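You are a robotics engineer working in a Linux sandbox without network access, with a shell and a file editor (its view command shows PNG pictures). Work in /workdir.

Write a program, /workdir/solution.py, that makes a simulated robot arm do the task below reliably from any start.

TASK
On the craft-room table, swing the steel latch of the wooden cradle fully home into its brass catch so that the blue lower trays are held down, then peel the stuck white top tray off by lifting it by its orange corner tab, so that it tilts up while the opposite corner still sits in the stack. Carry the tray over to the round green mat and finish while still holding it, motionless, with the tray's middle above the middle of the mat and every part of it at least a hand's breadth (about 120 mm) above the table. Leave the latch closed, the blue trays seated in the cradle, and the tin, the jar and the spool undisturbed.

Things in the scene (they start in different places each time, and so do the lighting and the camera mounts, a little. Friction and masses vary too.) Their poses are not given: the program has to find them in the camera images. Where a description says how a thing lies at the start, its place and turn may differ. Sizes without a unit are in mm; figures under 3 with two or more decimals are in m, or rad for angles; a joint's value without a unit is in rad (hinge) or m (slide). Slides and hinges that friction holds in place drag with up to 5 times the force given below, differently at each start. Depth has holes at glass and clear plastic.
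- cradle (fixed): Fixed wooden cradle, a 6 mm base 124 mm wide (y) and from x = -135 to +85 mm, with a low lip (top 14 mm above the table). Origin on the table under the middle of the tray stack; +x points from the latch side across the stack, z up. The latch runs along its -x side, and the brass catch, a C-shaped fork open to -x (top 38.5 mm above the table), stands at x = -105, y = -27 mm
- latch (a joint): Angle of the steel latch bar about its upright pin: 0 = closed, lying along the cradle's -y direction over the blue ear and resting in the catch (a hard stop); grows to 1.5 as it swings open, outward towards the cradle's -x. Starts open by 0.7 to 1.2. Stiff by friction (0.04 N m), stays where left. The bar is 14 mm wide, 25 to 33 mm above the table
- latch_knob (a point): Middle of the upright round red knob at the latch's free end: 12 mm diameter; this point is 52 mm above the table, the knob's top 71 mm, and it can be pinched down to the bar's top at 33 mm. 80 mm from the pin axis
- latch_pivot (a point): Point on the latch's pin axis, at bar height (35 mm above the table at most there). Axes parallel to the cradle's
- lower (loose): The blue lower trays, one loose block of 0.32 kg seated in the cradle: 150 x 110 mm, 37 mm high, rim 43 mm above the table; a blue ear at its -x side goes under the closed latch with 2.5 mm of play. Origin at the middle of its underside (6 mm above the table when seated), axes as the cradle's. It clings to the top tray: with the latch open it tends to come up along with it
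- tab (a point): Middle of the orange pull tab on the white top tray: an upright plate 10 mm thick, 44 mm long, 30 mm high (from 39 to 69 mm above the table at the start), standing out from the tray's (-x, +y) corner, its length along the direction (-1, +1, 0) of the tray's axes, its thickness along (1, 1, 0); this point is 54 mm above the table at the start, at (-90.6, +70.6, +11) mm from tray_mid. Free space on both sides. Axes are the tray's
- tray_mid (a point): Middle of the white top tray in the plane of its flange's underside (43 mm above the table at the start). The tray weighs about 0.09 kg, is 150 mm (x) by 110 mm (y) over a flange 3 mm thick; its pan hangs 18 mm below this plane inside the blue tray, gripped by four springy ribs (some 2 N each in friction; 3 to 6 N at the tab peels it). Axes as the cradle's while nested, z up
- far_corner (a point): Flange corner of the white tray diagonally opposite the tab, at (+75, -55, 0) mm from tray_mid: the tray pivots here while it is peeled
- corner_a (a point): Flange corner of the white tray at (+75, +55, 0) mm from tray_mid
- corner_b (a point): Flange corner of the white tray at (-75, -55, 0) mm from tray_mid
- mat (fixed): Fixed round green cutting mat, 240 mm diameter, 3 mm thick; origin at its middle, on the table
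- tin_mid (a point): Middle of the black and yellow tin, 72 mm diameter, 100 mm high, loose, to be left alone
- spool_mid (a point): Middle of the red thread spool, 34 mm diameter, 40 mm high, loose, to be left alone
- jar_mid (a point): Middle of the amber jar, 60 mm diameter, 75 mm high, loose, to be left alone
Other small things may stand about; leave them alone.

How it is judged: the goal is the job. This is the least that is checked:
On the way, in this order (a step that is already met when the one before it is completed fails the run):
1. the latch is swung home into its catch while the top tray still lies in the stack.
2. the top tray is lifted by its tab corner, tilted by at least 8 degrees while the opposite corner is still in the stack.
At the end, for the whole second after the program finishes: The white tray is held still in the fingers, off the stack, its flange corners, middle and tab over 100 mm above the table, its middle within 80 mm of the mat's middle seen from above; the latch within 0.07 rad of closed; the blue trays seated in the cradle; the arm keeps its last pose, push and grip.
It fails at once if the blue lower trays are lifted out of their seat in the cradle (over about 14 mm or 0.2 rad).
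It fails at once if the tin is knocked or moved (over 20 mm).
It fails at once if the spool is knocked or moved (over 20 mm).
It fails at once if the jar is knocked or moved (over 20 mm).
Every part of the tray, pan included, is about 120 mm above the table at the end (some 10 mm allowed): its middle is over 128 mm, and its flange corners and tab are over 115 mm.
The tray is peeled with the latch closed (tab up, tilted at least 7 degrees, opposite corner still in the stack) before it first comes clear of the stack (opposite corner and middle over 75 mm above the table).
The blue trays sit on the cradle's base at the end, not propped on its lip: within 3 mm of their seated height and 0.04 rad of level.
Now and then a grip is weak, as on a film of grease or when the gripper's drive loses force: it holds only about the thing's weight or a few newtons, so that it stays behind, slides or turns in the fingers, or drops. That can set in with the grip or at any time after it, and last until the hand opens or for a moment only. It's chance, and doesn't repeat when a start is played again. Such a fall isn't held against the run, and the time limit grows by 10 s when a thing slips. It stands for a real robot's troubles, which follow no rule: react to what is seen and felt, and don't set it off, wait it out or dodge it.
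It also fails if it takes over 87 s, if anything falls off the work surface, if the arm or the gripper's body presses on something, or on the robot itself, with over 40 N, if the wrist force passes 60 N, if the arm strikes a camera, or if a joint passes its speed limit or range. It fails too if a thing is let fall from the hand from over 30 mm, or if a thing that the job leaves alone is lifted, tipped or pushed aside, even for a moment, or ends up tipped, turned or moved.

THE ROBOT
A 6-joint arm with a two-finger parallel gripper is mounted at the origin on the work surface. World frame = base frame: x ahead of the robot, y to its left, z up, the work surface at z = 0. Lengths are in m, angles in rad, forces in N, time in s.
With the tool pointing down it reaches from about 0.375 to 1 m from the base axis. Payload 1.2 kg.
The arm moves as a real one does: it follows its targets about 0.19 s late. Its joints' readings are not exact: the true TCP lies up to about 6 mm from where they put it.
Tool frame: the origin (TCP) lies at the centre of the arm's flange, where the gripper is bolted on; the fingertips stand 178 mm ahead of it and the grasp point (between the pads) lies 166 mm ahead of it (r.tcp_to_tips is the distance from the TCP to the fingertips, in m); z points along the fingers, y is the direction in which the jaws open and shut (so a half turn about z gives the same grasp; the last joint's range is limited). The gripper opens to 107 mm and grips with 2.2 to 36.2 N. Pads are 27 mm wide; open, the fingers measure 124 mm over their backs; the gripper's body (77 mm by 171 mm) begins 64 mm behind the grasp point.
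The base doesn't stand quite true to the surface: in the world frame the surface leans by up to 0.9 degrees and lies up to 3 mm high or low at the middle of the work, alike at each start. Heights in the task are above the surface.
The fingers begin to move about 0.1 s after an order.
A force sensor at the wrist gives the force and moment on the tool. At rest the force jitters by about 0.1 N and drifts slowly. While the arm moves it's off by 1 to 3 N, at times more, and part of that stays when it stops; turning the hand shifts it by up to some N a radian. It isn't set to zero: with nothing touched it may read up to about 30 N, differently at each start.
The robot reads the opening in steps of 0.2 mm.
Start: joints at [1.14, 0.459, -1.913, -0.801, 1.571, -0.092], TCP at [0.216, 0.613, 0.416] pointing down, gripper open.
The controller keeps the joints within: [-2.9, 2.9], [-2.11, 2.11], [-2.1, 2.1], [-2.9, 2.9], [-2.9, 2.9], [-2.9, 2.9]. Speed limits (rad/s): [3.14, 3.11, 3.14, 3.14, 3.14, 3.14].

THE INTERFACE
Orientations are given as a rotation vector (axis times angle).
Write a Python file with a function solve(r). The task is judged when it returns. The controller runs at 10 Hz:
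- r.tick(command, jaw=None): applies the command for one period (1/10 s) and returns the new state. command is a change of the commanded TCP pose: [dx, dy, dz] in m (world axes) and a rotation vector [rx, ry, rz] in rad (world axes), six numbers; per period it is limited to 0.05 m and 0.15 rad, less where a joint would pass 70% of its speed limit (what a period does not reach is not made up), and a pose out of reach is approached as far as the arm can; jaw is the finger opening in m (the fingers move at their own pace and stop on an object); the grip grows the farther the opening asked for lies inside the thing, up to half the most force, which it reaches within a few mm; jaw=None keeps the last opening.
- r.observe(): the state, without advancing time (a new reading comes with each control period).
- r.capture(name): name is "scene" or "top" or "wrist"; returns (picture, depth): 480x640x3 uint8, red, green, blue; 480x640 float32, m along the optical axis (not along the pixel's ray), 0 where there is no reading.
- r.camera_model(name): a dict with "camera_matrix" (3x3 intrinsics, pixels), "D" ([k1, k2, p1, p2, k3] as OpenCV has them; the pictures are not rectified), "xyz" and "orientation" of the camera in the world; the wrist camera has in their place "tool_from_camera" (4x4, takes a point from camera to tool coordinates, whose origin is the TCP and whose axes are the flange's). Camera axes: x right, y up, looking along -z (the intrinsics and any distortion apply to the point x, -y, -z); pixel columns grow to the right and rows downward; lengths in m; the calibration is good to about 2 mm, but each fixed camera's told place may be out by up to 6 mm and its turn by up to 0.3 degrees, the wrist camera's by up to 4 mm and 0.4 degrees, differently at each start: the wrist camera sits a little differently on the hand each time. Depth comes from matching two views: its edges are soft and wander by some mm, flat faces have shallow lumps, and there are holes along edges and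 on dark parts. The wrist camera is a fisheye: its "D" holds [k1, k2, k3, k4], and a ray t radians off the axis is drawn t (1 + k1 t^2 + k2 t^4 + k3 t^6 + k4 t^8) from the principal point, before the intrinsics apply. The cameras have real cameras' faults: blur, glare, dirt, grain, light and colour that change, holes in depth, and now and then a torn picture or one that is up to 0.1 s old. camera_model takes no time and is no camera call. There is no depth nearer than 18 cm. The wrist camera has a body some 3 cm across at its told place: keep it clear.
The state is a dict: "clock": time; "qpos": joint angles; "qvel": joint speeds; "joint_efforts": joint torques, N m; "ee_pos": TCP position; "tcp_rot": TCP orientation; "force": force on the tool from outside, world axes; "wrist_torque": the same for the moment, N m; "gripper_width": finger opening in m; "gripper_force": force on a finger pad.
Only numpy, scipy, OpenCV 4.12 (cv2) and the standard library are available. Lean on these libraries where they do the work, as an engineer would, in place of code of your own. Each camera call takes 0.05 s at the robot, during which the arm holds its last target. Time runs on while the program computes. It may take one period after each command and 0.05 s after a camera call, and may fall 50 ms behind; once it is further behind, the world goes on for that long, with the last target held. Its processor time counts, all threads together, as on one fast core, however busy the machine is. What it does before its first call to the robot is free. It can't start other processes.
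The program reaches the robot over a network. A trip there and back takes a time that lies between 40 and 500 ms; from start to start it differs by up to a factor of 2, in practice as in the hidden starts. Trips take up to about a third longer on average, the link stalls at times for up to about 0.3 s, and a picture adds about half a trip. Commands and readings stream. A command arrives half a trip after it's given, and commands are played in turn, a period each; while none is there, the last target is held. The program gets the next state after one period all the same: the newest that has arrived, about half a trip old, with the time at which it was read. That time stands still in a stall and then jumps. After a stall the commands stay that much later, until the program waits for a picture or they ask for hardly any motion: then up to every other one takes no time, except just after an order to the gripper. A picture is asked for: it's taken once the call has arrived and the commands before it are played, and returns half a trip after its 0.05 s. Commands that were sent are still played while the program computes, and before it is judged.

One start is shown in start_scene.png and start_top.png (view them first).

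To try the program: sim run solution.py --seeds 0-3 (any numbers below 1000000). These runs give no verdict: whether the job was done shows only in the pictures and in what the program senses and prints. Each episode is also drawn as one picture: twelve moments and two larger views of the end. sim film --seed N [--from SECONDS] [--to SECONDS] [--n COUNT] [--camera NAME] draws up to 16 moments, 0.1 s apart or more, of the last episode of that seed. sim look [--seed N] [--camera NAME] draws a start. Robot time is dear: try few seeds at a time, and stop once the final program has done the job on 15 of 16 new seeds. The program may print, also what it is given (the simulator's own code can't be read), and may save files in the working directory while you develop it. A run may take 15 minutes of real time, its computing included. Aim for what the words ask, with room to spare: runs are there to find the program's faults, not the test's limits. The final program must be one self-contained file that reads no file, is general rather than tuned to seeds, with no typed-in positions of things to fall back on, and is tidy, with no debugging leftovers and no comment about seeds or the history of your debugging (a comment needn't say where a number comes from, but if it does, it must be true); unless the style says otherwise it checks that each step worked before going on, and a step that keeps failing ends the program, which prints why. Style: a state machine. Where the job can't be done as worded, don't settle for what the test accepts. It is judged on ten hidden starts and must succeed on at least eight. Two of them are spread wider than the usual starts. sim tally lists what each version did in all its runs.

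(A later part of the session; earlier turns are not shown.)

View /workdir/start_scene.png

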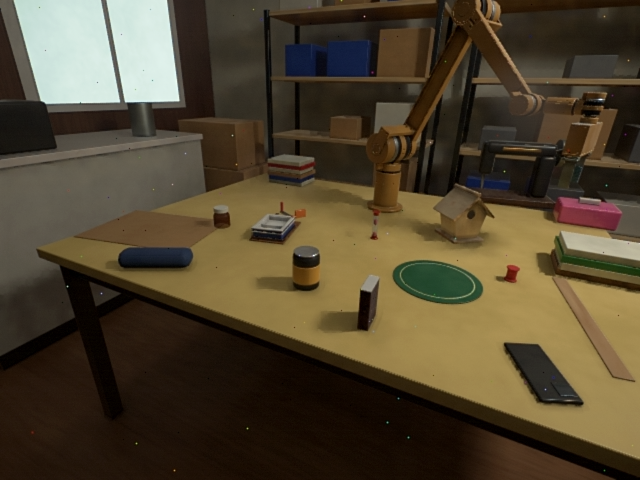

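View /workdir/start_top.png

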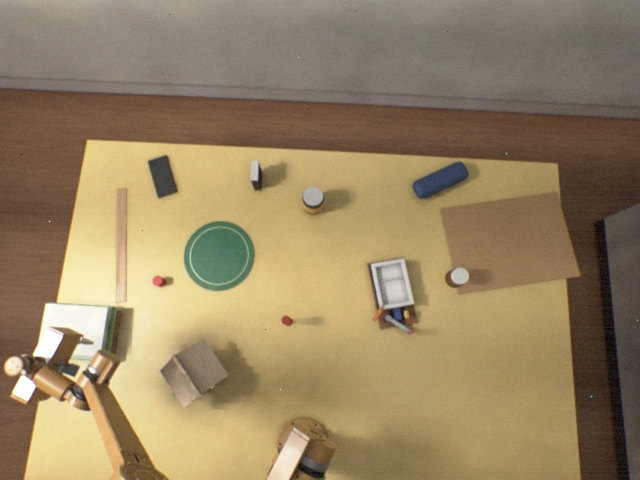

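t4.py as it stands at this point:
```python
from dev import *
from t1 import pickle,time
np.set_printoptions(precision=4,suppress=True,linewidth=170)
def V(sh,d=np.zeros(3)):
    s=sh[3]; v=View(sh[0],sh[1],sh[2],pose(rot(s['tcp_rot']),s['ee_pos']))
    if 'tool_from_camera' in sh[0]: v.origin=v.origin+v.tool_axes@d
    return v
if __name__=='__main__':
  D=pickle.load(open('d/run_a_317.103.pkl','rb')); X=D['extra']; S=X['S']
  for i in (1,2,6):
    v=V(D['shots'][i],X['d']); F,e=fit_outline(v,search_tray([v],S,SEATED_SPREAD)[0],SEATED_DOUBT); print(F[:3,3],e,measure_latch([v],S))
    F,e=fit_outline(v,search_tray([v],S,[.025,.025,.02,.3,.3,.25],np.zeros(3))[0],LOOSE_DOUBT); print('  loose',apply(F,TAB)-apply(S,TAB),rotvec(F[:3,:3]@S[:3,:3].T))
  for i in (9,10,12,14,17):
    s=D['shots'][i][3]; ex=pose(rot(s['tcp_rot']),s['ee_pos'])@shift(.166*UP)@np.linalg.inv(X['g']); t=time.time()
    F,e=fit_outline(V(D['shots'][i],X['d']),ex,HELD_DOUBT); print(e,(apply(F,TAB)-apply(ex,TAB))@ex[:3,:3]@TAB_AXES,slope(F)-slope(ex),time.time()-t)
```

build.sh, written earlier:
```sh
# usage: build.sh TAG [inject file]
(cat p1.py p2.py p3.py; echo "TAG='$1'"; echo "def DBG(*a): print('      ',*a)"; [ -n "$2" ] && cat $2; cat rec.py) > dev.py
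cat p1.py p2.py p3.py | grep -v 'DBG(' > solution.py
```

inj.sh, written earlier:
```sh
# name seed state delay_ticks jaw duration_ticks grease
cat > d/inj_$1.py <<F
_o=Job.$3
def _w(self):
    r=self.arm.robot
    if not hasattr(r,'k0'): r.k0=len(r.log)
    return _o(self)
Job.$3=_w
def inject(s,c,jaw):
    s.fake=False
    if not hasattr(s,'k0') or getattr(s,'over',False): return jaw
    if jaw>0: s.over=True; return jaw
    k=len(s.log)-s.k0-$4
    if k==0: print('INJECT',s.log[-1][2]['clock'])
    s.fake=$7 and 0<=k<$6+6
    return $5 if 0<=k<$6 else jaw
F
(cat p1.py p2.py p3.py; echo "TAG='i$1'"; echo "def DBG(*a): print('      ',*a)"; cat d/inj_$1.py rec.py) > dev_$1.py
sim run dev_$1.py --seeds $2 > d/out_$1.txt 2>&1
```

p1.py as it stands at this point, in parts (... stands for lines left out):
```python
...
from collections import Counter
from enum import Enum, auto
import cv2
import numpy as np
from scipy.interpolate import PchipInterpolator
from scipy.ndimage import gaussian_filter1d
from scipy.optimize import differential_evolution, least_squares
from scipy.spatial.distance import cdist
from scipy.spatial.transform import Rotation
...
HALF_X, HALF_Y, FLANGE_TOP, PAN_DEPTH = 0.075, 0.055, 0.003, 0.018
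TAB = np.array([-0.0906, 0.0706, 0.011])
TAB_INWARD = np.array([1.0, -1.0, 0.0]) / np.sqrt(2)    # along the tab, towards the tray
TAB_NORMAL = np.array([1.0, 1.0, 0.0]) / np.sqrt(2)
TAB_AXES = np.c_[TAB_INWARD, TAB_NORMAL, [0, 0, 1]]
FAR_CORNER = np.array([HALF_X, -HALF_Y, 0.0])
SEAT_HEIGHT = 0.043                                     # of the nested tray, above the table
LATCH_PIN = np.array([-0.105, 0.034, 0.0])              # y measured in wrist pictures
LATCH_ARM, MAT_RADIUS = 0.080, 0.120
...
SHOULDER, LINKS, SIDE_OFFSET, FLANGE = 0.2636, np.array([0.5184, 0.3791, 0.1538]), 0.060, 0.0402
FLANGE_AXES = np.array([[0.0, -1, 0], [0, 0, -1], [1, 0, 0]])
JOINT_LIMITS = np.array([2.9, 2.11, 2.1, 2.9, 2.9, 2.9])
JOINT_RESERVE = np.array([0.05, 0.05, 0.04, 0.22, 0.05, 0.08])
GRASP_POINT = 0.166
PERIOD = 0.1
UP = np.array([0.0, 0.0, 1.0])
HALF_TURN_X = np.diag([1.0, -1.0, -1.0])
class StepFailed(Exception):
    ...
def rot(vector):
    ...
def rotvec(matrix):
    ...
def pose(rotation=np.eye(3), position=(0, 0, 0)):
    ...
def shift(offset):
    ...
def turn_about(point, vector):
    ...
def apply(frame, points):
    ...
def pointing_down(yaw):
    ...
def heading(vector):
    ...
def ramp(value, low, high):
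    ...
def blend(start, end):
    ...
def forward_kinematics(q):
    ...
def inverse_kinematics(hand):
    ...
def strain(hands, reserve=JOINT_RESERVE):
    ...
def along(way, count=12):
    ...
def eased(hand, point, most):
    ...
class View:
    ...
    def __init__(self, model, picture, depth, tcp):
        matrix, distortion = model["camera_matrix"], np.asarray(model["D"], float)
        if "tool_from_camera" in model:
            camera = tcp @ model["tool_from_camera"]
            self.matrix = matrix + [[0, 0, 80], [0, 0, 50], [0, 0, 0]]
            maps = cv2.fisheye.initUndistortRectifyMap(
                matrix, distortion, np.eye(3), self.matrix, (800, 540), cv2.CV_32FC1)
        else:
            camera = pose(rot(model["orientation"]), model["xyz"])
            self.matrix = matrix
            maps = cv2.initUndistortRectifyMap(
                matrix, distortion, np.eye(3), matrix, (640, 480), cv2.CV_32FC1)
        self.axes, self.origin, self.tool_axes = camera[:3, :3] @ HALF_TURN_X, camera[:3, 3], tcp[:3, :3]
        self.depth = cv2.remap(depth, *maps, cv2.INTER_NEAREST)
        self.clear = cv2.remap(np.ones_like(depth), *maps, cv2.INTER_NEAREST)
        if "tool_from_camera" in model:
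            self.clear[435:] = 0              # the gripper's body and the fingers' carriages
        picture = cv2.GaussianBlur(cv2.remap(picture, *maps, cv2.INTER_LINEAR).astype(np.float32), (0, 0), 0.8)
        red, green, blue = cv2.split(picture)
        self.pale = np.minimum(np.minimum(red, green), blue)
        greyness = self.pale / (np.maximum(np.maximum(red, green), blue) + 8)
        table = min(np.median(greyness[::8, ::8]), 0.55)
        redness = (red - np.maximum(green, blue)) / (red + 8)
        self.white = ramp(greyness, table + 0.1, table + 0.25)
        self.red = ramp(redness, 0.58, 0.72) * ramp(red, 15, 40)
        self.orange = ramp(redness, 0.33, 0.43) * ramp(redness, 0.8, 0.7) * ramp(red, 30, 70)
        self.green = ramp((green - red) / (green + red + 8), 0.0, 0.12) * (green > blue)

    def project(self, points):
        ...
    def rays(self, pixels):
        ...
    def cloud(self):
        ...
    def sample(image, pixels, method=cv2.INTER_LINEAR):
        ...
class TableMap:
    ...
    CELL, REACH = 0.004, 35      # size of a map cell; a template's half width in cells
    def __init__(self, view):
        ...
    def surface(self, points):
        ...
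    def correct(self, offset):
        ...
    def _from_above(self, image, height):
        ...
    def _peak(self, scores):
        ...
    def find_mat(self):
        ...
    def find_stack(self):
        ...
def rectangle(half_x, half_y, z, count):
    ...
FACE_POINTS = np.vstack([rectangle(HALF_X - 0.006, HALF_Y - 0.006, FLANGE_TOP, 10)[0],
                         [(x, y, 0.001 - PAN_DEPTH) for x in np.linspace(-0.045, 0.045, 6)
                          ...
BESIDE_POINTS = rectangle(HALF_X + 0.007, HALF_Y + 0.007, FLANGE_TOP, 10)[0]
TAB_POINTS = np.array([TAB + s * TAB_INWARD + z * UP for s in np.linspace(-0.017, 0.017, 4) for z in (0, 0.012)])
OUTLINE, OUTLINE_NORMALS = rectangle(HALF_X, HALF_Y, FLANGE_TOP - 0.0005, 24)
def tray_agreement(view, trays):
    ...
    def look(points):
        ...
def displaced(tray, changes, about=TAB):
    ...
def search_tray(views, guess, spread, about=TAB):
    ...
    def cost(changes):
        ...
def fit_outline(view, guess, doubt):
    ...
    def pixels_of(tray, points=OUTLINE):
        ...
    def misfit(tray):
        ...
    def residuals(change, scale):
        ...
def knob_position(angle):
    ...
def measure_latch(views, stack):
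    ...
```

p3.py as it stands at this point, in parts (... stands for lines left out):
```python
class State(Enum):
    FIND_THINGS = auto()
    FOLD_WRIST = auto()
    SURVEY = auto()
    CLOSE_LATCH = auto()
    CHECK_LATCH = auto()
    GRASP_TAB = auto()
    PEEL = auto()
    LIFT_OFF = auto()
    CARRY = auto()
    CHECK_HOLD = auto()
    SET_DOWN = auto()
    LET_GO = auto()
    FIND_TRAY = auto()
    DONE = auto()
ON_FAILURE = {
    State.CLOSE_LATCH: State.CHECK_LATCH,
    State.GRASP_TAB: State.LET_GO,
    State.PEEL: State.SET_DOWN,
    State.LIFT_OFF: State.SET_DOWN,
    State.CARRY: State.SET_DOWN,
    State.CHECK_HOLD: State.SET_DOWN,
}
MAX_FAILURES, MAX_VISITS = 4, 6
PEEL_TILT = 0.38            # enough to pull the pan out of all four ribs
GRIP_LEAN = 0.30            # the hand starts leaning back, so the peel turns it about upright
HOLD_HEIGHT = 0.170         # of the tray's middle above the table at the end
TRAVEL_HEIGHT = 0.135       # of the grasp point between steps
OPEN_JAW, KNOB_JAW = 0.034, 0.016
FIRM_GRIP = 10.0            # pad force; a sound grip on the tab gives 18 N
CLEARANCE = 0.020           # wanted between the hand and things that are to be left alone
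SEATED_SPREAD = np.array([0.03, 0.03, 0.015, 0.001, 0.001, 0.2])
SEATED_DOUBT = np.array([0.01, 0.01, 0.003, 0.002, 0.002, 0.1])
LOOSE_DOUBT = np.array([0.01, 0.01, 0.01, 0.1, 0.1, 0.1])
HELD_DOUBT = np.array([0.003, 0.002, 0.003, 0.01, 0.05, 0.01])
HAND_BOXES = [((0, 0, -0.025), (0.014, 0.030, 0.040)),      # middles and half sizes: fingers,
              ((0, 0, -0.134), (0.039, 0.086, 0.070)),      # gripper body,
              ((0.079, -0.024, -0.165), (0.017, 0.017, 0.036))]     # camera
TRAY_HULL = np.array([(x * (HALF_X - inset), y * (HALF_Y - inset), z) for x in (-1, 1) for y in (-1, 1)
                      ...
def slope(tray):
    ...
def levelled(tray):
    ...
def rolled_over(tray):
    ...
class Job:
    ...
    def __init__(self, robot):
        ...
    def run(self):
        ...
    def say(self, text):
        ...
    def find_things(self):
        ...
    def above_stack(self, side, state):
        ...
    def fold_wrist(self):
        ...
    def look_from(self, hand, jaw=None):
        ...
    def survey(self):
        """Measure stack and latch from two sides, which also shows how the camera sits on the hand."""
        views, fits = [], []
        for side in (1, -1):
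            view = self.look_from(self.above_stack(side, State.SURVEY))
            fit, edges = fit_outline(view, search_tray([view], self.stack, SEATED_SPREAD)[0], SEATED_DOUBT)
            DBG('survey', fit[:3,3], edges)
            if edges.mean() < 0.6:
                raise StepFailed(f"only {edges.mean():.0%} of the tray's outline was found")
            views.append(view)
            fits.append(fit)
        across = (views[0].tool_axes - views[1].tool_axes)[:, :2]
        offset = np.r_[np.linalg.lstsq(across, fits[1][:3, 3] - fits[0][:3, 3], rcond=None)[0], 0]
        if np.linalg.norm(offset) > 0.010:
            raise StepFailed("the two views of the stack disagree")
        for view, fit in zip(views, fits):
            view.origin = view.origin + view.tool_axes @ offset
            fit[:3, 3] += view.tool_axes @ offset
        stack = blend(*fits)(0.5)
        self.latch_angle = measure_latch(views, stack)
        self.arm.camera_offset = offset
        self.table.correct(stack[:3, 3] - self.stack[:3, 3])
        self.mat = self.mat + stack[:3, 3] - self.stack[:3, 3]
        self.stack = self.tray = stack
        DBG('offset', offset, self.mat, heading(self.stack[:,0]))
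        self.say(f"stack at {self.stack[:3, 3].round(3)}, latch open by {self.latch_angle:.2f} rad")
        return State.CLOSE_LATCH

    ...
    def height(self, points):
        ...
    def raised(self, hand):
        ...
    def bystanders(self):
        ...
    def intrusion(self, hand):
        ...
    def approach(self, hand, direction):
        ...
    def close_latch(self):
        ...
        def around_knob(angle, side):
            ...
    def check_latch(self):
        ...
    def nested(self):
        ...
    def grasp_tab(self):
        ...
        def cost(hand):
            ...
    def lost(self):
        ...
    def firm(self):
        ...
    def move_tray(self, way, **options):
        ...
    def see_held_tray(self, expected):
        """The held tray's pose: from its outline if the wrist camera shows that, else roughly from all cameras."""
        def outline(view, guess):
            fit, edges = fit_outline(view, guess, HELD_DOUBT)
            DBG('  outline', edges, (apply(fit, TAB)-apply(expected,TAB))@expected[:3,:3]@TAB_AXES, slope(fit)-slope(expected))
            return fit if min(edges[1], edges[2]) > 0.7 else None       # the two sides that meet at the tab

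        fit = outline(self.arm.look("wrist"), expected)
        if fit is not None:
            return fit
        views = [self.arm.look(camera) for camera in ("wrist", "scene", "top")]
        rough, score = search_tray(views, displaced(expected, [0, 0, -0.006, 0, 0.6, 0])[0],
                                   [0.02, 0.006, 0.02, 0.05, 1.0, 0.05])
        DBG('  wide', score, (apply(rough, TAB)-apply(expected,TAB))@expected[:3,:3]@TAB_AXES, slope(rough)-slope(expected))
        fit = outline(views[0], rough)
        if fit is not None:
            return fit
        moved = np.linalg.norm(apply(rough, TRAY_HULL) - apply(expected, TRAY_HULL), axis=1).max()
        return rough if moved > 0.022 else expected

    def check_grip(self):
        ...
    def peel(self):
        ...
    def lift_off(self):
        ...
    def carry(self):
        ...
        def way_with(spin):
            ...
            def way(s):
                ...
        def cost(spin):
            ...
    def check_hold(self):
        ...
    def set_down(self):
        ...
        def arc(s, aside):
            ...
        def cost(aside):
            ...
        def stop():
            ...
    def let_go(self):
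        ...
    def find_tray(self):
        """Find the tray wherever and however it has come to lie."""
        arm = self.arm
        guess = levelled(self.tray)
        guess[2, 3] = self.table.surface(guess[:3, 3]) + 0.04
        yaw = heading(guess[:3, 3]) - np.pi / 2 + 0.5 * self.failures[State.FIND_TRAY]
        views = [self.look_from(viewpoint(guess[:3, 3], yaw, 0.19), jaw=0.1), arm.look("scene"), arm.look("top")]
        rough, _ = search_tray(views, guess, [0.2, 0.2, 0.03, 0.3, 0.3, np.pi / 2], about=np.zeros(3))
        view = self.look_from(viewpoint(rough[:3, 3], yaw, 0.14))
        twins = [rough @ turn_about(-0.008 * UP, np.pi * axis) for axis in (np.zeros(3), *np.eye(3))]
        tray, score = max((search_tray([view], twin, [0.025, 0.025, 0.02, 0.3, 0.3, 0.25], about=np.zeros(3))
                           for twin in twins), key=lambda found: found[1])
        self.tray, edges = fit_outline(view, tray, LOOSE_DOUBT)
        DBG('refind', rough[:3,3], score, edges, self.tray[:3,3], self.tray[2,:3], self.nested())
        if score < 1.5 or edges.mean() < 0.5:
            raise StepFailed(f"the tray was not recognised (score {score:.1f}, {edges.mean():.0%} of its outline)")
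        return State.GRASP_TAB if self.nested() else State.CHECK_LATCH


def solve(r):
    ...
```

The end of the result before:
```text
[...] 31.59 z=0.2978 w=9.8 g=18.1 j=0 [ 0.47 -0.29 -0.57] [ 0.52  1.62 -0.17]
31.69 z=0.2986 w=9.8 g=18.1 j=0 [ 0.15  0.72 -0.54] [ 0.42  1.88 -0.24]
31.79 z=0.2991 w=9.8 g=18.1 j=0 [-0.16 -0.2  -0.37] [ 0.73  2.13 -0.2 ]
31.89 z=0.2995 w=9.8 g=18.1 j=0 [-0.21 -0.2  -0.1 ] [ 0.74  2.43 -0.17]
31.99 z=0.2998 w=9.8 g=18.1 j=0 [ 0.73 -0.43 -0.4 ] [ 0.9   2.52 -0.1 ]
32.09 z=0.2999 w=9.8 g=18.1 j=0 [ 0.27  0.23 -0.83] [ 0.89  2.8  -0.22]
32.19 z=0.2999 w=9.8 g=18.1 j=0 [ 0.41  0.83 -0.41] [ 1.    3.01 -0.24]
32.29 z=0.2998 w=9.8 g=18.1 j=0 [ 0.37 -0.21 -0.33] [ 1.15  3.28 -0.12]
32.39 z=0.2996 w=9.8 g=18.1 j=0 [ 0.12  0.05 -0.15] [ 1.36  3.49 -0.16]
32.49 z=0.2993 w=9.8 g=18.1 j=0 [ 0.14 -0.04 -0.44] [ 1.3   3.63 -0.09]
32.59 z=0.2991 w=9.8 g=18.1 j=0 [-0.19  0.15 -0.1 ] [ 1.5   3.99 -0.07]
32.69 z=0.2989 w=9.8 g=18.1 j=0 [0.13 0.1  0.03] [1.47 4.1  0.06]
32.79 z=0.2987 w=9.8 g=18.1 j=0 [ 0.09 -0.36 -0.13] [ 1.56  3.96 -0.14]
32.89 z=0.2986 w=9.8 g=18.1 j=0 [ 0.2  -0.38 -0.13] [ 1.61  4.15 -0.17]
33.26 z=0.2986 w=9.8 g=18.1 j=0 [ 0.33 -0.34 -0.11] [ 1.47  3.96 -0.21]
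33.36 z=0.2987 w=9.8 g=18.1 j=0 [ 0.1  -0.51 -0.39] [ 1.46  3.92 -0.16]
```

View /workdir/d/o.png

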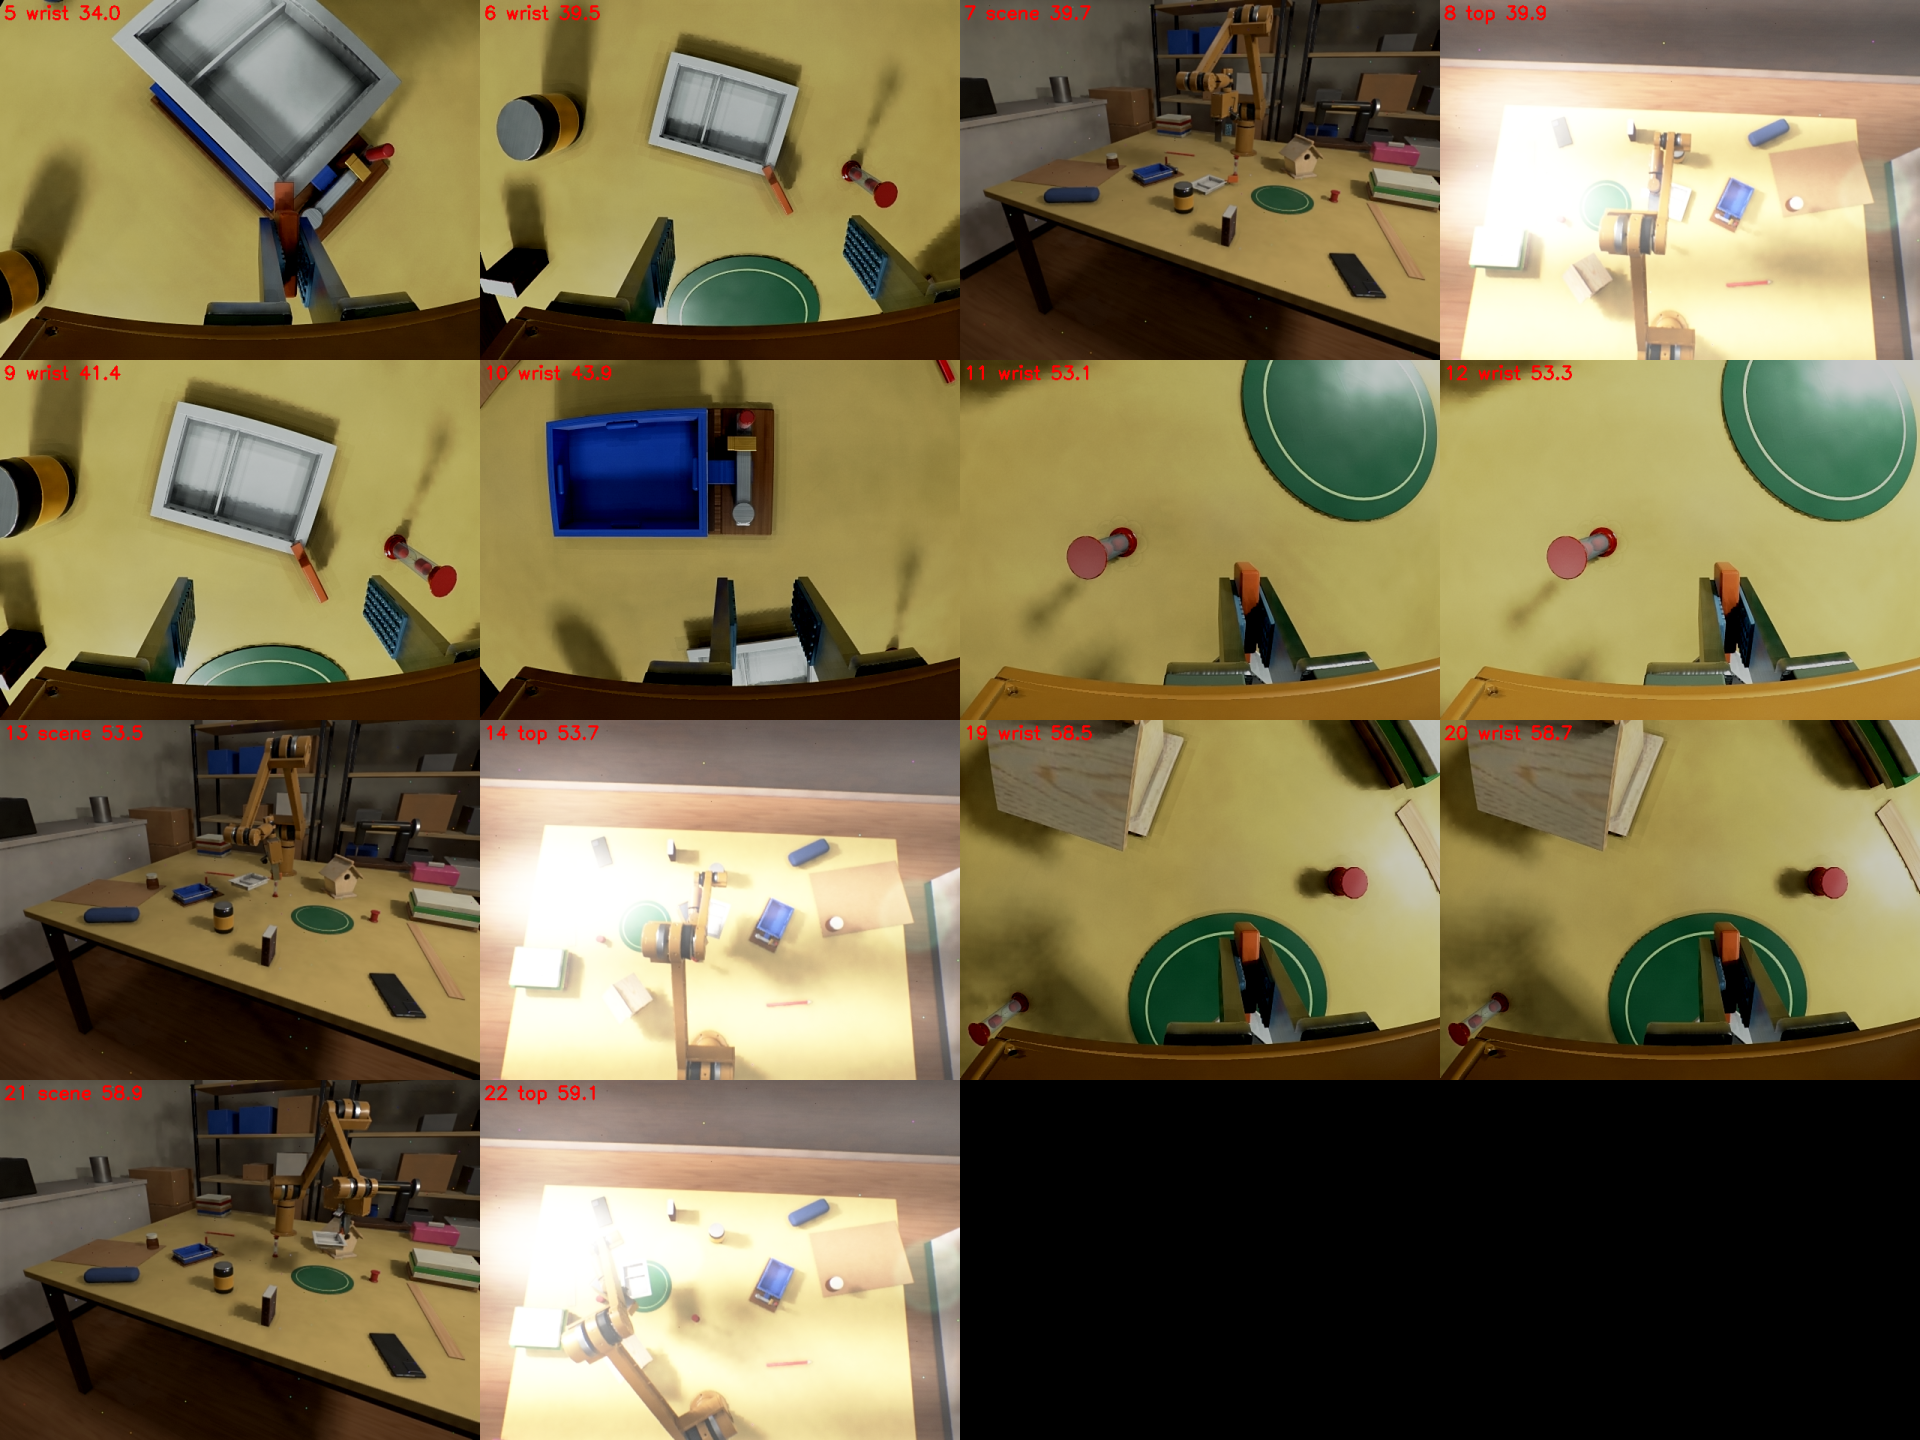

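```bash
cd /workdir; cat > probe2.py <<'E'
import pickle
def solve(r):
    s=r.observe(); out={n:(r.camera_model(n),)+tuple(r.capture(n))+(s,) for n in ('top','scene')}
    pickle.dump(out,open('d/st_%.3f.pkl'%(out['top'][0]['xyz'][0]*1000),'wb'))
E
sim run probe2.py --seeds 100-139 | tail -1
cat > t6.py <<'E'
from t4 import *
import glob,dev
pk=TableMap._peak; sc=[]
def _p(s,x): o=pk(s,x); sc.append(o[0]); return o
TableMap._peak=_p
ims=[]
tops=[pickle.load(open(f,'rb'))['top'] for f in sorted(glob.glob('d/st_*.pkl'))]+[s for s in pickle.load(open('d/run_iC_312.676.pkl','rb'))['shots'][:1]]
for sh in tops:
    v=V(sh); m=TableMap(v); sc.clear(); S=m.find_stack(); s=np.array(sc); k=s.argmax(); o=np.roll(s,-k)[8:-8].max(); mat=m.find_mat()
    print('%.2f %.2f mat %.2f | r %.2f b %.2f a %.2f  mat r %.2f b %.2f'%(s.max(),o,sc[-1],np.hypot(*S[:2,3]),heading(S[:,3]),heading(S[:,0]),np.hypot(*mat[:2]),heading(mat)),m.plane)
    im=sh[1][...,::-1].copy()
    for p in v.project(np.vstack([apply(S,TRAY_HULL),mat]))[0]: cv2.circle(im,tuple(p.astype(int).tolist()),2,(255,0,255),-1)
    ims.append(im[150:360,130:450])
while len(ims)%6: ims.append(ims[0]*0)
cv2.imwrite('d/o.png',np.vstack([np.hstack(ims[i:i+6]) for i in range(0,len(ims),6)]))
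E
python3 t6.py; python3 - <<'E'
import pickle,cv2,numpy as np
s=pickle.load(open('/workdir/d/run_iA_316.034.pkl','rb'))['shots']
cv2.imwrite('/workdir/d/o2.png',np.hstack([s[i][1][...,::-1] for i in (4,5,6)]))
E
```

View /workdir/d/o.png

View /workdir/d/o2.png

```text
40 run
0.84 0.70 mat 0.82 | r 0.59 b 0.10 a 0.31  mat r 0.69 b -0.28 [-0.0039  0.0058  0.0064]
0.84 0.70 mat 0.83 | r 0.56 b -0.32 a 0.42  mat r 0.64 b 0.30 [-0.0094  0.0059  0.0101]
0.83 0.68 mat 0.93 | r 0.64 b -0.11 a 0.21  mat r 0.66 b 0.21 [-0.0048  0.0017  0.001 ]
0.76 0.65 mat 0.94 | r 0.62 b -0.25 a -0.31  mat r 0.59 b 0.30 [-0.0092  0.0104  0.0033]
0.83 0.73 mat 0.68 | r 0.61 b -0.23 a -0.42  mat r 0.65 b 0.32 [-0.0035  0.0103  0.0111]
0.85 0.72 mat 0.87 | r 0.65 b -0.40 a -0.21  mat r 0.67 b 0.23 [-0.0121  0.0081 -0.0059]
0.85 0.70 mat 0.85 | r 0.61 b -0.55 a 0.10  mat r 0.51 b 0.25 [-0.0063  0.0101 -0.0019]
0.83 0.69 mat 0.92 | r 0.61 b -0.13 a 0.00  mat r 0.56 b 0.41 [-0.0038  0.0123 -0.0048]
0.79 0.62 mat 0.91 | r 0.63 b 0.40 a 0.00  mat r 0.67 b -0.27 [-0.0059  0.0088 -0.0063]
0.86 0.75 mat 0.93 | r 0.59 b -0.44 a -0.21  mat r 0.68 b 0.15 [-0.0056  0.0108  0.0048]
0.82 0.67 mat 0.91 | r 0.59 b 0.33 a 0.31  mat r 0.64 b -0.18 [-0.003   0.0093 -0.006 ]
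0.76 0.66 mat 0.63 | r 0.63 b -0.20 a -0.31  mat r 0.69 b 0.19 [-0.0089  0.0084  0.0044]
0.85 0.72 mat 0.91 | r 0.61 b -0.50 a 0.10  mat r 0.72 b 0.33 [-0.0058  0.0082  0.0017]
0.76 0.65 mat 0.91 | r 0.63 b 0.42 a -0.10  mat r 0.58 b -0.32 [-0.0081  0.0114  0.0043]
0.84 0.71 mat 0.92 | r 0.62 b -0.43 a 0.10  mat r 0.71 b 0.28 [-0.0082  0.004   0.0052]
0.79 0.69 mat 0.78 | r 0.62 b 0.21 a 0.00  mat r 0.65 b -0.11 [-0.0111  0.0058  0.001 ]
0.84 0.68 mat 0.94 | r 0.58 b -0.38 a 0.42  mat r 0.69 b 0.39 [-0.0056  0.0084  0.0043]
0.82 0.68 mat 0.92 | r 0.60 b 0.35 a 0.10  mat r 0.69 b -0.43 [-0.005   0.0061  0.0052]
0.67 0.60 mat 0.90 | r 0.61 b 0.07 a -0.21  mat r 0.62 b -0.47 [-0.0084  0.0027  0.0049]
0.71 0.57 mat 0.83 | r 0.58 b 0.37 a -0.21  mat r 0.67 b -0.38 [-0.0093  0.0068  0.007 ]
0.85 0.70 mat 0.93 | r 0.58 b -0.40 a 0.42  mat r 0.55 b 0.40 [-0.0097  0.0065  0.0042]
0.80 0.66 mat 0.67 | r 0.59 b 0.20 a -0.31  mat r 0.55 b -0.45 [-0.0056  0.0108 -0.002 ]
0.83 0.69 mat 0.95 | r 0.62 b -0.38 a 0.10  mat r 0.67 b 0.19 [-0.0056  0.0067  0.0021]
0.85 0.71 mat 0.36 | r 0.57 b -0.15 a 0.42  mat r 0.71 b 0.28 [-0.0026  0.0087  0.0058]
0.71 0.62 mat 0.47 | r 0.64 b 0.12 a 0.31  mat r 0.63 b -0.48 [-0.0044  0.0126  0.0037]
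0.83 0.72 mat 0.94 | r 0.60 b -0.54 a 0.10  mat r 0.57 b 0.23 [-0.0058  0.0023 -0.001 ]
0.83 0.66 mat 0.91 | r 0.64 b 0.19 a 0.21  mat r 0.71 b -0.27 [-0.0077  0.0044  0.0066]
0.84 0.72 mat 0.94 | r 0.62 b -0.40 a -0.10  mat r 0.57 b 0.28 [-0.0106  0.0101  0.0126]
0.86 0.73 mat 0.93 | r 0.61 b -0.22 a -0.42  mat r 0.64 b 0.35 [-0.0088  0.0052  0.0029]
0.85 0.72 mat 0.77 | r 0.60 b -0.35 a -0.10  mat r 0.70 b 0.15 [-0.01    0.0062  0.0035]
0.85 0.72 mat 0.85 | r 0.59 b -0.32 a -0.31  mat r 0.71 b 0.27 [-0.0095  0.0075 -0.0027]
0.86 0.75 mat 0.94 | r 0.59 b -0.44 a -0.31  mat r 0.71 b 0.18 [-0.008   0.0112  0.0001]
0.82 0.65 mat 0.92 | r 0.61 b 0.11 a 0.21  mat r 0.67 b -0.49 [-0.0086  0.0048  0.0028]
0.76 0.59 mat 0.87 | r 0.61 b 0.52 a 0.31  mat r 0.64 b -0.30 [-0.0092  0.0066  0.0039]
0.83 0.72 mat 0.89 | r 0.64 b -0.27 a -0.42  mat r 0.63 b 0.38 [-0.007   0.0063 -0.0035]
0.87 0.71 mat 0.50 | r 0.60 b -0.34 a 0.42  mat r 0.67 b 0.30 [-0.0094  0.0085  0.0004]
0.84 0.70 mat 0.86 | r 0.56 b -0.55 a 0.10  mat r 0.61 b 0.23 [-0.0084  0.0057  0.0079]
0.83 0.69 mat 0.92 | r 0.59 b 0.19 a -0.10  mat r 0.70 b -0.40 [-0.0093  0.0088  0.0106]
0.85 0.71 mat 0.91 | r 0.58 b -0.47 a -0.10  mat r 0.58 b 0.27 [-0.0048  0.0113  0.0059]
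0.81 0.64 mat 0.93 | r 0.61 b 0.44 a 0.21  mat r 0.68 b -0.10 [-0.0025  0.0088  0.0008]
0.79 0.60 mat 0.54 | r 0.62 b -0.44 a -0.42  mat r 0.59 b 0.56 [-0.0112  0.007   0.0105]
```

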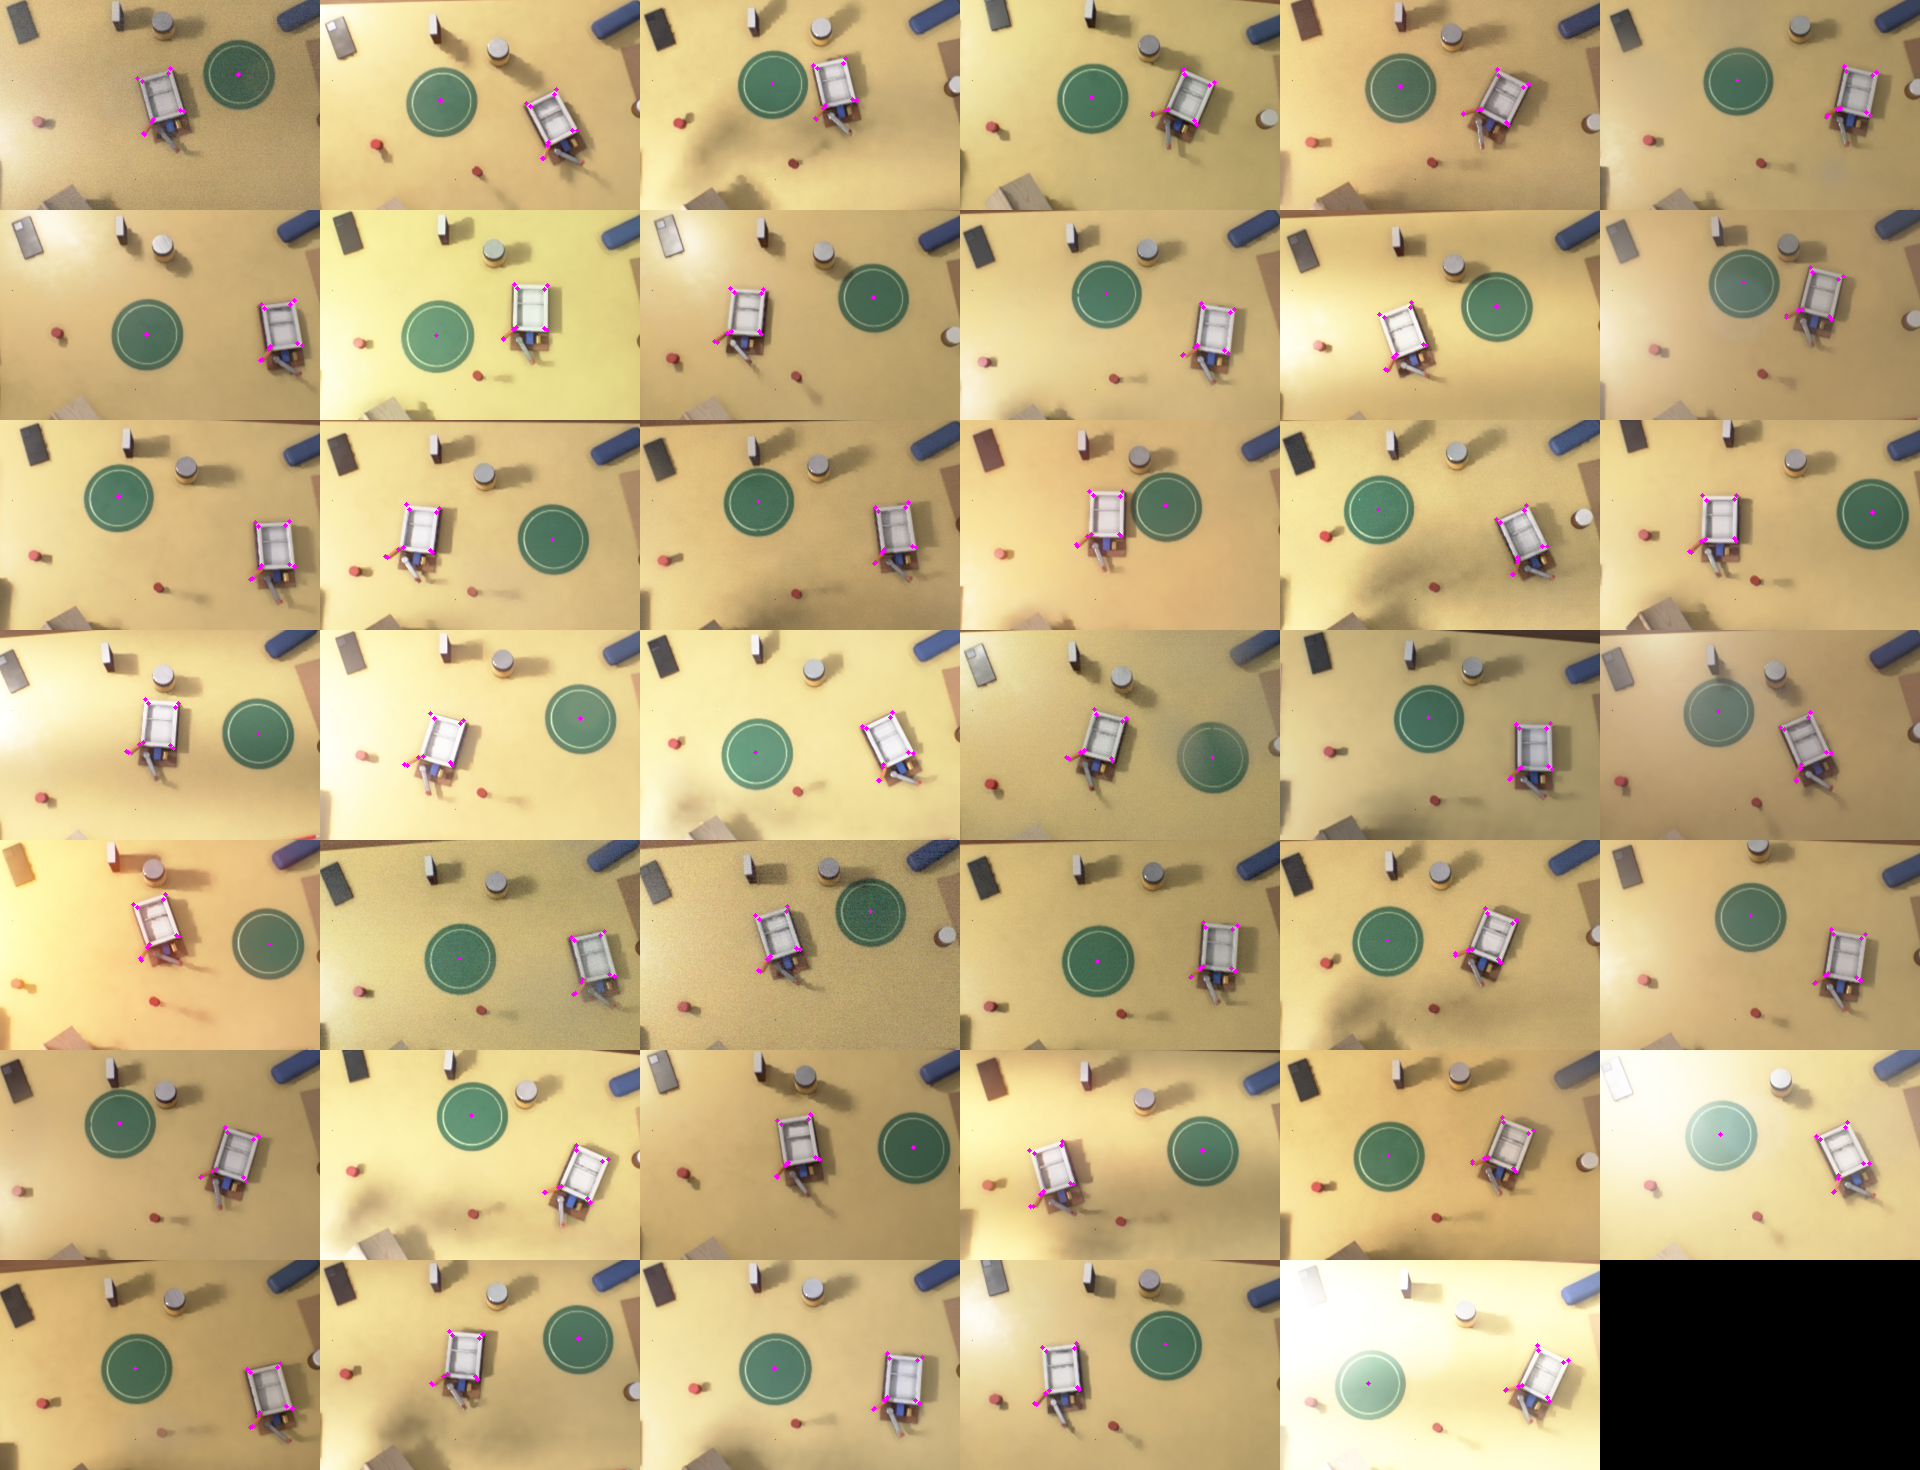

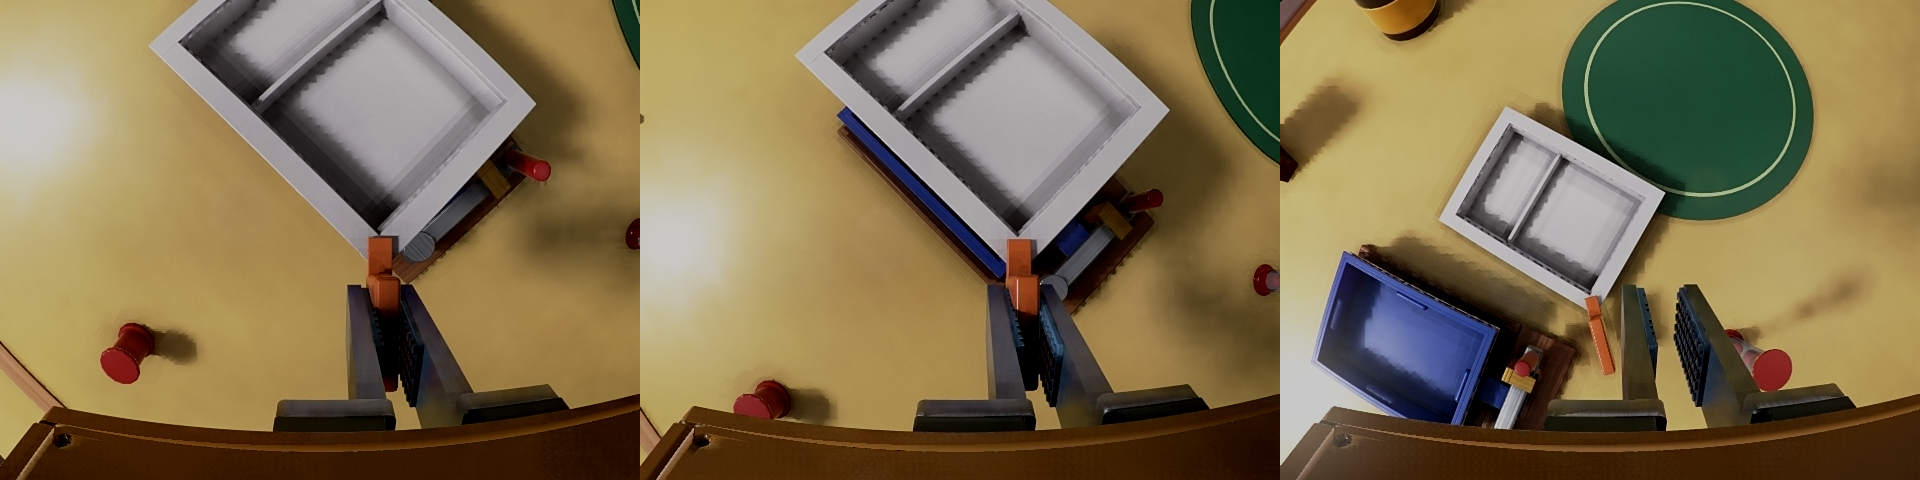

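```bash
cd /workdir; python3 - <<'E'
s=open('p1.py').read()
a="        self.green = ramp((green - red) / (green + red + 8), 0.0, 0.12) * (green > blue)\n"
assert a in s
s=s.replace(a,"""        greenness = (green - red) / (green + red + 8)
        self.green = ramp(greenness - 0.6 * np.median(greenness[::8, ::8]), 0.0, 0.10) * (green > 0.9 * blue)
""")
open('p1.py','w').write(s)
s=open('p3.py').read()
def rep(a,b):
    global s
    assert a in s,a
    s=s.replace(a,b)
rep("""            fit, edges = fit_outline(view, search_tray([view], self.stack, SEATED_SPREAD)[0], SEATED_DOUBT)
""","""            rough, score = search_tray([view], self.stack, SEATED_SPREAD)
            other_way = self.stack @ pose(rot(np.pi * UP))
            if search_tray([view], other_way, SEATED_SPREAD)[1] > score + 0.2:
                self.stack = other_way
                raise StepFailed("the tab is at the other end of the tray")
            fit, edges = fit_outline(view, rough, SEATED_DOUBT)
""")
rep("return rough if moved > 0.022 else expected","return rough if moved > 0.022 and score > 0.2 else expected")
rep("""        self.tray, edges = fit_outline(view, tray, LOOSE_DOUBT)
        DBG('refind', rough[:3,3], score, edges, self.tray[:3,3], self.tray[2,:3], self.nested())
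""","""        tray, edges = fit_outline(view, tray, LOOSE_DOUBT)
        DBG('refind', rough[:3,3], score, edges, tray[:3,3], tray[2,:3])
""")
rep("""        return State.GRASP_TAB if self.nested()""","""        self.tray = tray
        return State.GRASP_TAB if self.nested()""")
rep("        rough, _ = search_tray(views, guess, [0.2, 0.2,","        reach = 0.2 + 0.06 * self.failures[State.FIND_TRAY]\n        rough, _ = search_tray(views, guess, [reach, reach,")
open('p3.py','w').write(s)
E
sh build.sh c; python3 t6.py | cut -c1-20 | sort -k4 | head -4
cat > inj2.sh <<'E'
# name seed state droop : tilt the tray without the program knowing
cat > d/inj_$1.py <<F
_o=Job.$3
def _w(self):
    if not hasattr(self,'did'):
        self.did=True; arm=self.arm; before=arm.target
        arm.move(turn_about(before[:3,3],$4*self.tray[:3,:3]@TAB_NORMAL)@before,turn_rate=.6); arm.settle()
        fix=np.linalg.inv(before)@arm.target; self.grip=self.grip@fix; self.first_grip=self.first_grip@fix; print('INJECT',arm.state['clock'])
    return _o(self)
Job.$3=_w
F
(cat p1.py p2.py p3.py; echo "TAG='i$1'"; echo "def DBG(*a): print('      ',*a)"; cat d/inj_$1.py rec.py) > dev_$1.py
sim run dev_$1.py --seeds $2 > d/out_$1.txt 2>&1
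E
sh inj2.sh E 8 check_hold 0.5; sh inj.sh F 13 carry 6 "0.00985+0.00001*k" 999 False;  sh inj.sh G 14 lift_off 14 0.0104 2 False; cat d/out_[E-G].txt
```

```text
0.79 0.60 mat 0.66 |
0.87 0.71 mat 0.70 |
0.71 0.62 mat 0.86 |
0.85 0.71 mat 0.86 |
seed 8: ran (67.34 s, 2.49 s of it while the program computed)
  peaks (forces smoothed over 0.04 s; joint_speed as a share of its limit): {'wrist_N': 8.47, 'joint_speed': 0.44}
  printed:
           survey [ 0.5821 -0.0852  0.043 ] [1. 1. 1. 1.]
           survey [ 0.5837 -0.0829  0.0416] [1. 1. 1. 1.]
           offset [0.0008 0.0011 0.    ] [0.5229 0.2879 0.0026] 0.26389231128747614
    [ 11.5 s] stack at [ 0.583 -0.084  0.042], latch open by 0.93 rad
           push -1 -0.064 7.68786718299957 0.0
    [ 22.4 s] the latch is home (0.002 rad)
           grasp [-0.1687  0.8167 -1.7887  1.8336 -1.4753  0.3402] 0.00985 18.09538185596466 0.0
             outline [0.     0.6667 0.1667 0.    ] [ 0.0008 -0.0026 -0.0001] -0.004765789776914997
             wide 0.6444631856205523 [ 0.0046  0.0007 -0.0085] -0.014675841355239527
             outline [0.     0.7778 0.4286 0.    ] [ 0.0035 -0.001  -0.0105] 0.0162482126087497
    [ 33.0 s] peeled to 22 degrees
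             outline [0.     0.7143 0.3333 0.    ] [-0.0015  0.001  -0.0013] 0.0032340798907529436
             wide 0.5946010683663446 [ 0.0044 -0.0026 -0.0099] -0.026441665963122862
             outline [0.     0.4444 0.5714 0.    ] [ 0.0032 -0.0016 -0.0107] -0.0009731839325016481
             outline [0.  0.5 0.5 0. ] [-0.0002 -0.0005 -0.0004] 0.007256213693544743
             wide 0.6171816582905548 [ 0.0043 -0.003  -0.0019] 0.06070340916103847
             outline [0.     0.5    0.3333 0.    ] [ 0.0053 -0.0033 -0.0007] 0.03410400892101044
    INJECT 41.8833
             outline [0. 0. 0. 0.] [ 0. -0.  0.] -1.0842021724855044e-19
             wide 0.7397081390629313 [ 0.     -0.0027 -0.0077] 0.510657062219906
             outline [0.     0.8333 0.1667 0.    ] [ 0.0029 -0.0018 -0.0064] 0.4762926112094964
    [ 42.8 s] CHECK_HOLD failed: the tray turned 0.51 rad and slid 9 mm in the fingers
           set down False -0.0420890658318341 0.511103554563672 [0. 0. 0.]
           refind [0.4929 0.2798 0.0157] 2.4992877870987784 [1.     0.9583 1.     1.    ] [0.4913 0.2837 0.0241] [-0.0039  0.0141  0.9999]
    [ 55.3 s] the latch is home (-0.010 rad)
           grasp [ 0.5003  0.8288 -1.8515  1.7607 -1.4751 -2.7853] 0.00985 18.099457025527954 0.0
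             outline [1.     0.9583 1.     1.    ] [-0.0002  0.0009 -0.0013] -0.0005858732041624718
             outline [1.     0.9583 1.     1.    ] [0.0004 0.0001 0.0006] 0.0053426669269368695
             outline [1.     0.9583 1.     1.    ] [-0.0002  0.      0.0002] 0.003055930632287716
           still 0.00033809760944403244 [ 0.486   0.6241 -1.7042  2.1025 -1.4655 -2.7755]
    [ 65.9 s] done: the tray is held 0 mm off the mat's middle, its lowest part 151 mm above the table
    d/run_iE_337.550.pkl
seed 8 drawn, picture: /workdir/pics/film_62_8.png
1 run
seed 13: ran (58.7 s, 1.42 s of it while the program computed)
  peaks (forces smoothed over 0.04 s; joint_speed as a share of its limit): {'wrist_N': 59.17, 'joint_speed': 0.4}
  printed:
           survey [0.4716 0.3291 0.048 ] [1. 1. 1. 1.]
           survey [0.4675 0.3279 0.0472] [1. 1. 1. 1.]
           offset [-0.0008 -0.002   0.    ] [ 0.6136 -0.0915  0.0004] -0.20734711173354434
    [ 13.4 s] stack at [0.47  0.329 0.048], latch open by 0.76 rad
           push -1 -0.068 7.613488583407466 0.0
    [ 24.2 s] the latch is home (0.010 rad)
           grasp [ 0.8036  1.0929 -1.2189  2.4657 -1.2869 -1.3357] 0.010047 18.07081013917923 0.0
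             outline [1.     0.9583 1.     1.    ] [-0.0008  0.0005 -0.001 ] -0.007103891352749636
    [ 32.8 s] peeled to 21 degrees
             outline [1.     0.9583 1.     1.    ] [0.0001 0.0001 0.0005] 0.0010913967897811098
    INJECT 35.6417
             outline [0.     0.7917 0.8333 0.1111] [-0.0043  0.0012  0.0017] -0.09235898113706993
    [ 36.6 s] CARRY failed: the grip is down to 3 N
           set down False -0.16700107609080903 -0.09104860092171795 [-0.   -0.12  0.  ]
           refind [0.5063 0.2034 0.0311] 2.487015270538145 [1. 1. 1. 1.] [0.5013 0.2027 0.0342] [-0.1218  0.1299  0.984 ]
    [ 46.9 s] the latch is home (0.014 rad)
           grasp [ 0.5219  0.9947 -1.4033  2.3246 -1.45   -1.4394] 0.00985 18.09042602777481 0.0
             outline [1.     0.9583 1.     1.    ] [-0.0003  0.0006 -0.0005] -0.003123956823466527
             outline [1. 1. 1. 1.] [0.0004 0.     0.0004] 0.0066057779174162464
             outline [1. 1. 1. 1.] [-0.0001 -0.0002 -0.    ] 0.0020486058387640975
           still 0.00060127125602355 [ 0.033   0.9362 -1.1629  2.6021 -1.274  -1.59  ]
    [ 57.3 s] done: the tray is held 0 mm off the mat's middle, its lowest part 151 mm above the table
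    d/run_iF_339.970.pkl
seed 13 drawn, picture: /workdir/pics/film_63_13.png
1 run
seed 14: ran (64.25 s, 2.17 s of it while the program computed)
  peaks (forces smoothed over 0.04 s; joint_speed as a share of its limit): {'wrist_N': 8.54, 'joint_speed': 0.43}
  printed:
           survey [0.5749 0.2476 0.0449] [1. 1. 1. 1.]
           survey [0.5739 0.2498 0.0452] [1. 1. 1. 1.]
           offset [ 0.0012 -0.0001  0.    ] [ 0.7024 -0.1313 -0.0016] 0.3321682505992839
    [ 11.6 s] stack at [0.574 0.249 0.045], latch open by 0.71 rad
           push -1 -0.068 7.609391345325216 0.0
    [ 22.3 s] the latch is home (0.018 rad)
           grasp [ 0.5271  0.9444 -1.4911  2.1104 -1.3313 -2.1811] 0.00985 18.098540604114532 0.0
             outline [1. 1. 1. 1.] [ 0.0001  0.0001 -0.0002] 0.004701545045205147
    [ 31.1 s] peeled to 22 degrees
    INJECT 32.4667
    [ 33.1 s] LIFT_OFF failed: the tab slipped out of the fingers
           refind [0.5769 0.2437 0.0523] 2.493579272335372 [1. 1. 1. 1.] [0.5792 0.2472 0.0592] [ 0.0882 -0.0374  0.9954]
    [ 39.0 s] the latch is home (0.022 rad)
           grasp [ 0.5555  0.9288 -1.5113  2.0425 -1.2521 -2.1175] 0.010047 8.587690740823746 0.0
    [ 45.1 s] GRASP_TAB failed: no firm grip on the tab (10.0 mm, 9 N)
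           refind [0.5776 0.2434 0.0528] 2.350332855552916 [1. 1. 1. 1.] [0.5792 0.2472 0.0591] [ 0.0933 -0.0404  0.9948]
    [ 51.9 s] the latch is home (0.018 rad)
           grasp [ 0.557   0.9287 -1.5143  2.0357 -1.2476 -2.117 ] 0.00985 18.09806317090988 0.0
             outline [1. 1. 1. 1.] [-0.0001  0.      0.0001] 0.01212601168393951
             outline [1.     0.9583 1.     1.    ] [ 0.0002  0.0001 -0.0001] -0.0023113545027703387
             outline [1.     0.9583 1.     1.    ] [-0.0002 -0.0001 -0.0002] -0.0001618443580615591
           still 0.0007617372609605016 [-0.0682  0.9426 -1.0882  2.5169 -1.3036 -2.133 ]
    [ 62.9 s] done: the tray is held 0 mm off the mat's middle, its lowest part 151 mm above the table
    d/run_iG_336.765.pkl
seed 14 drawn, picture: /workdir/pics/film_64_14.png
1 run
```

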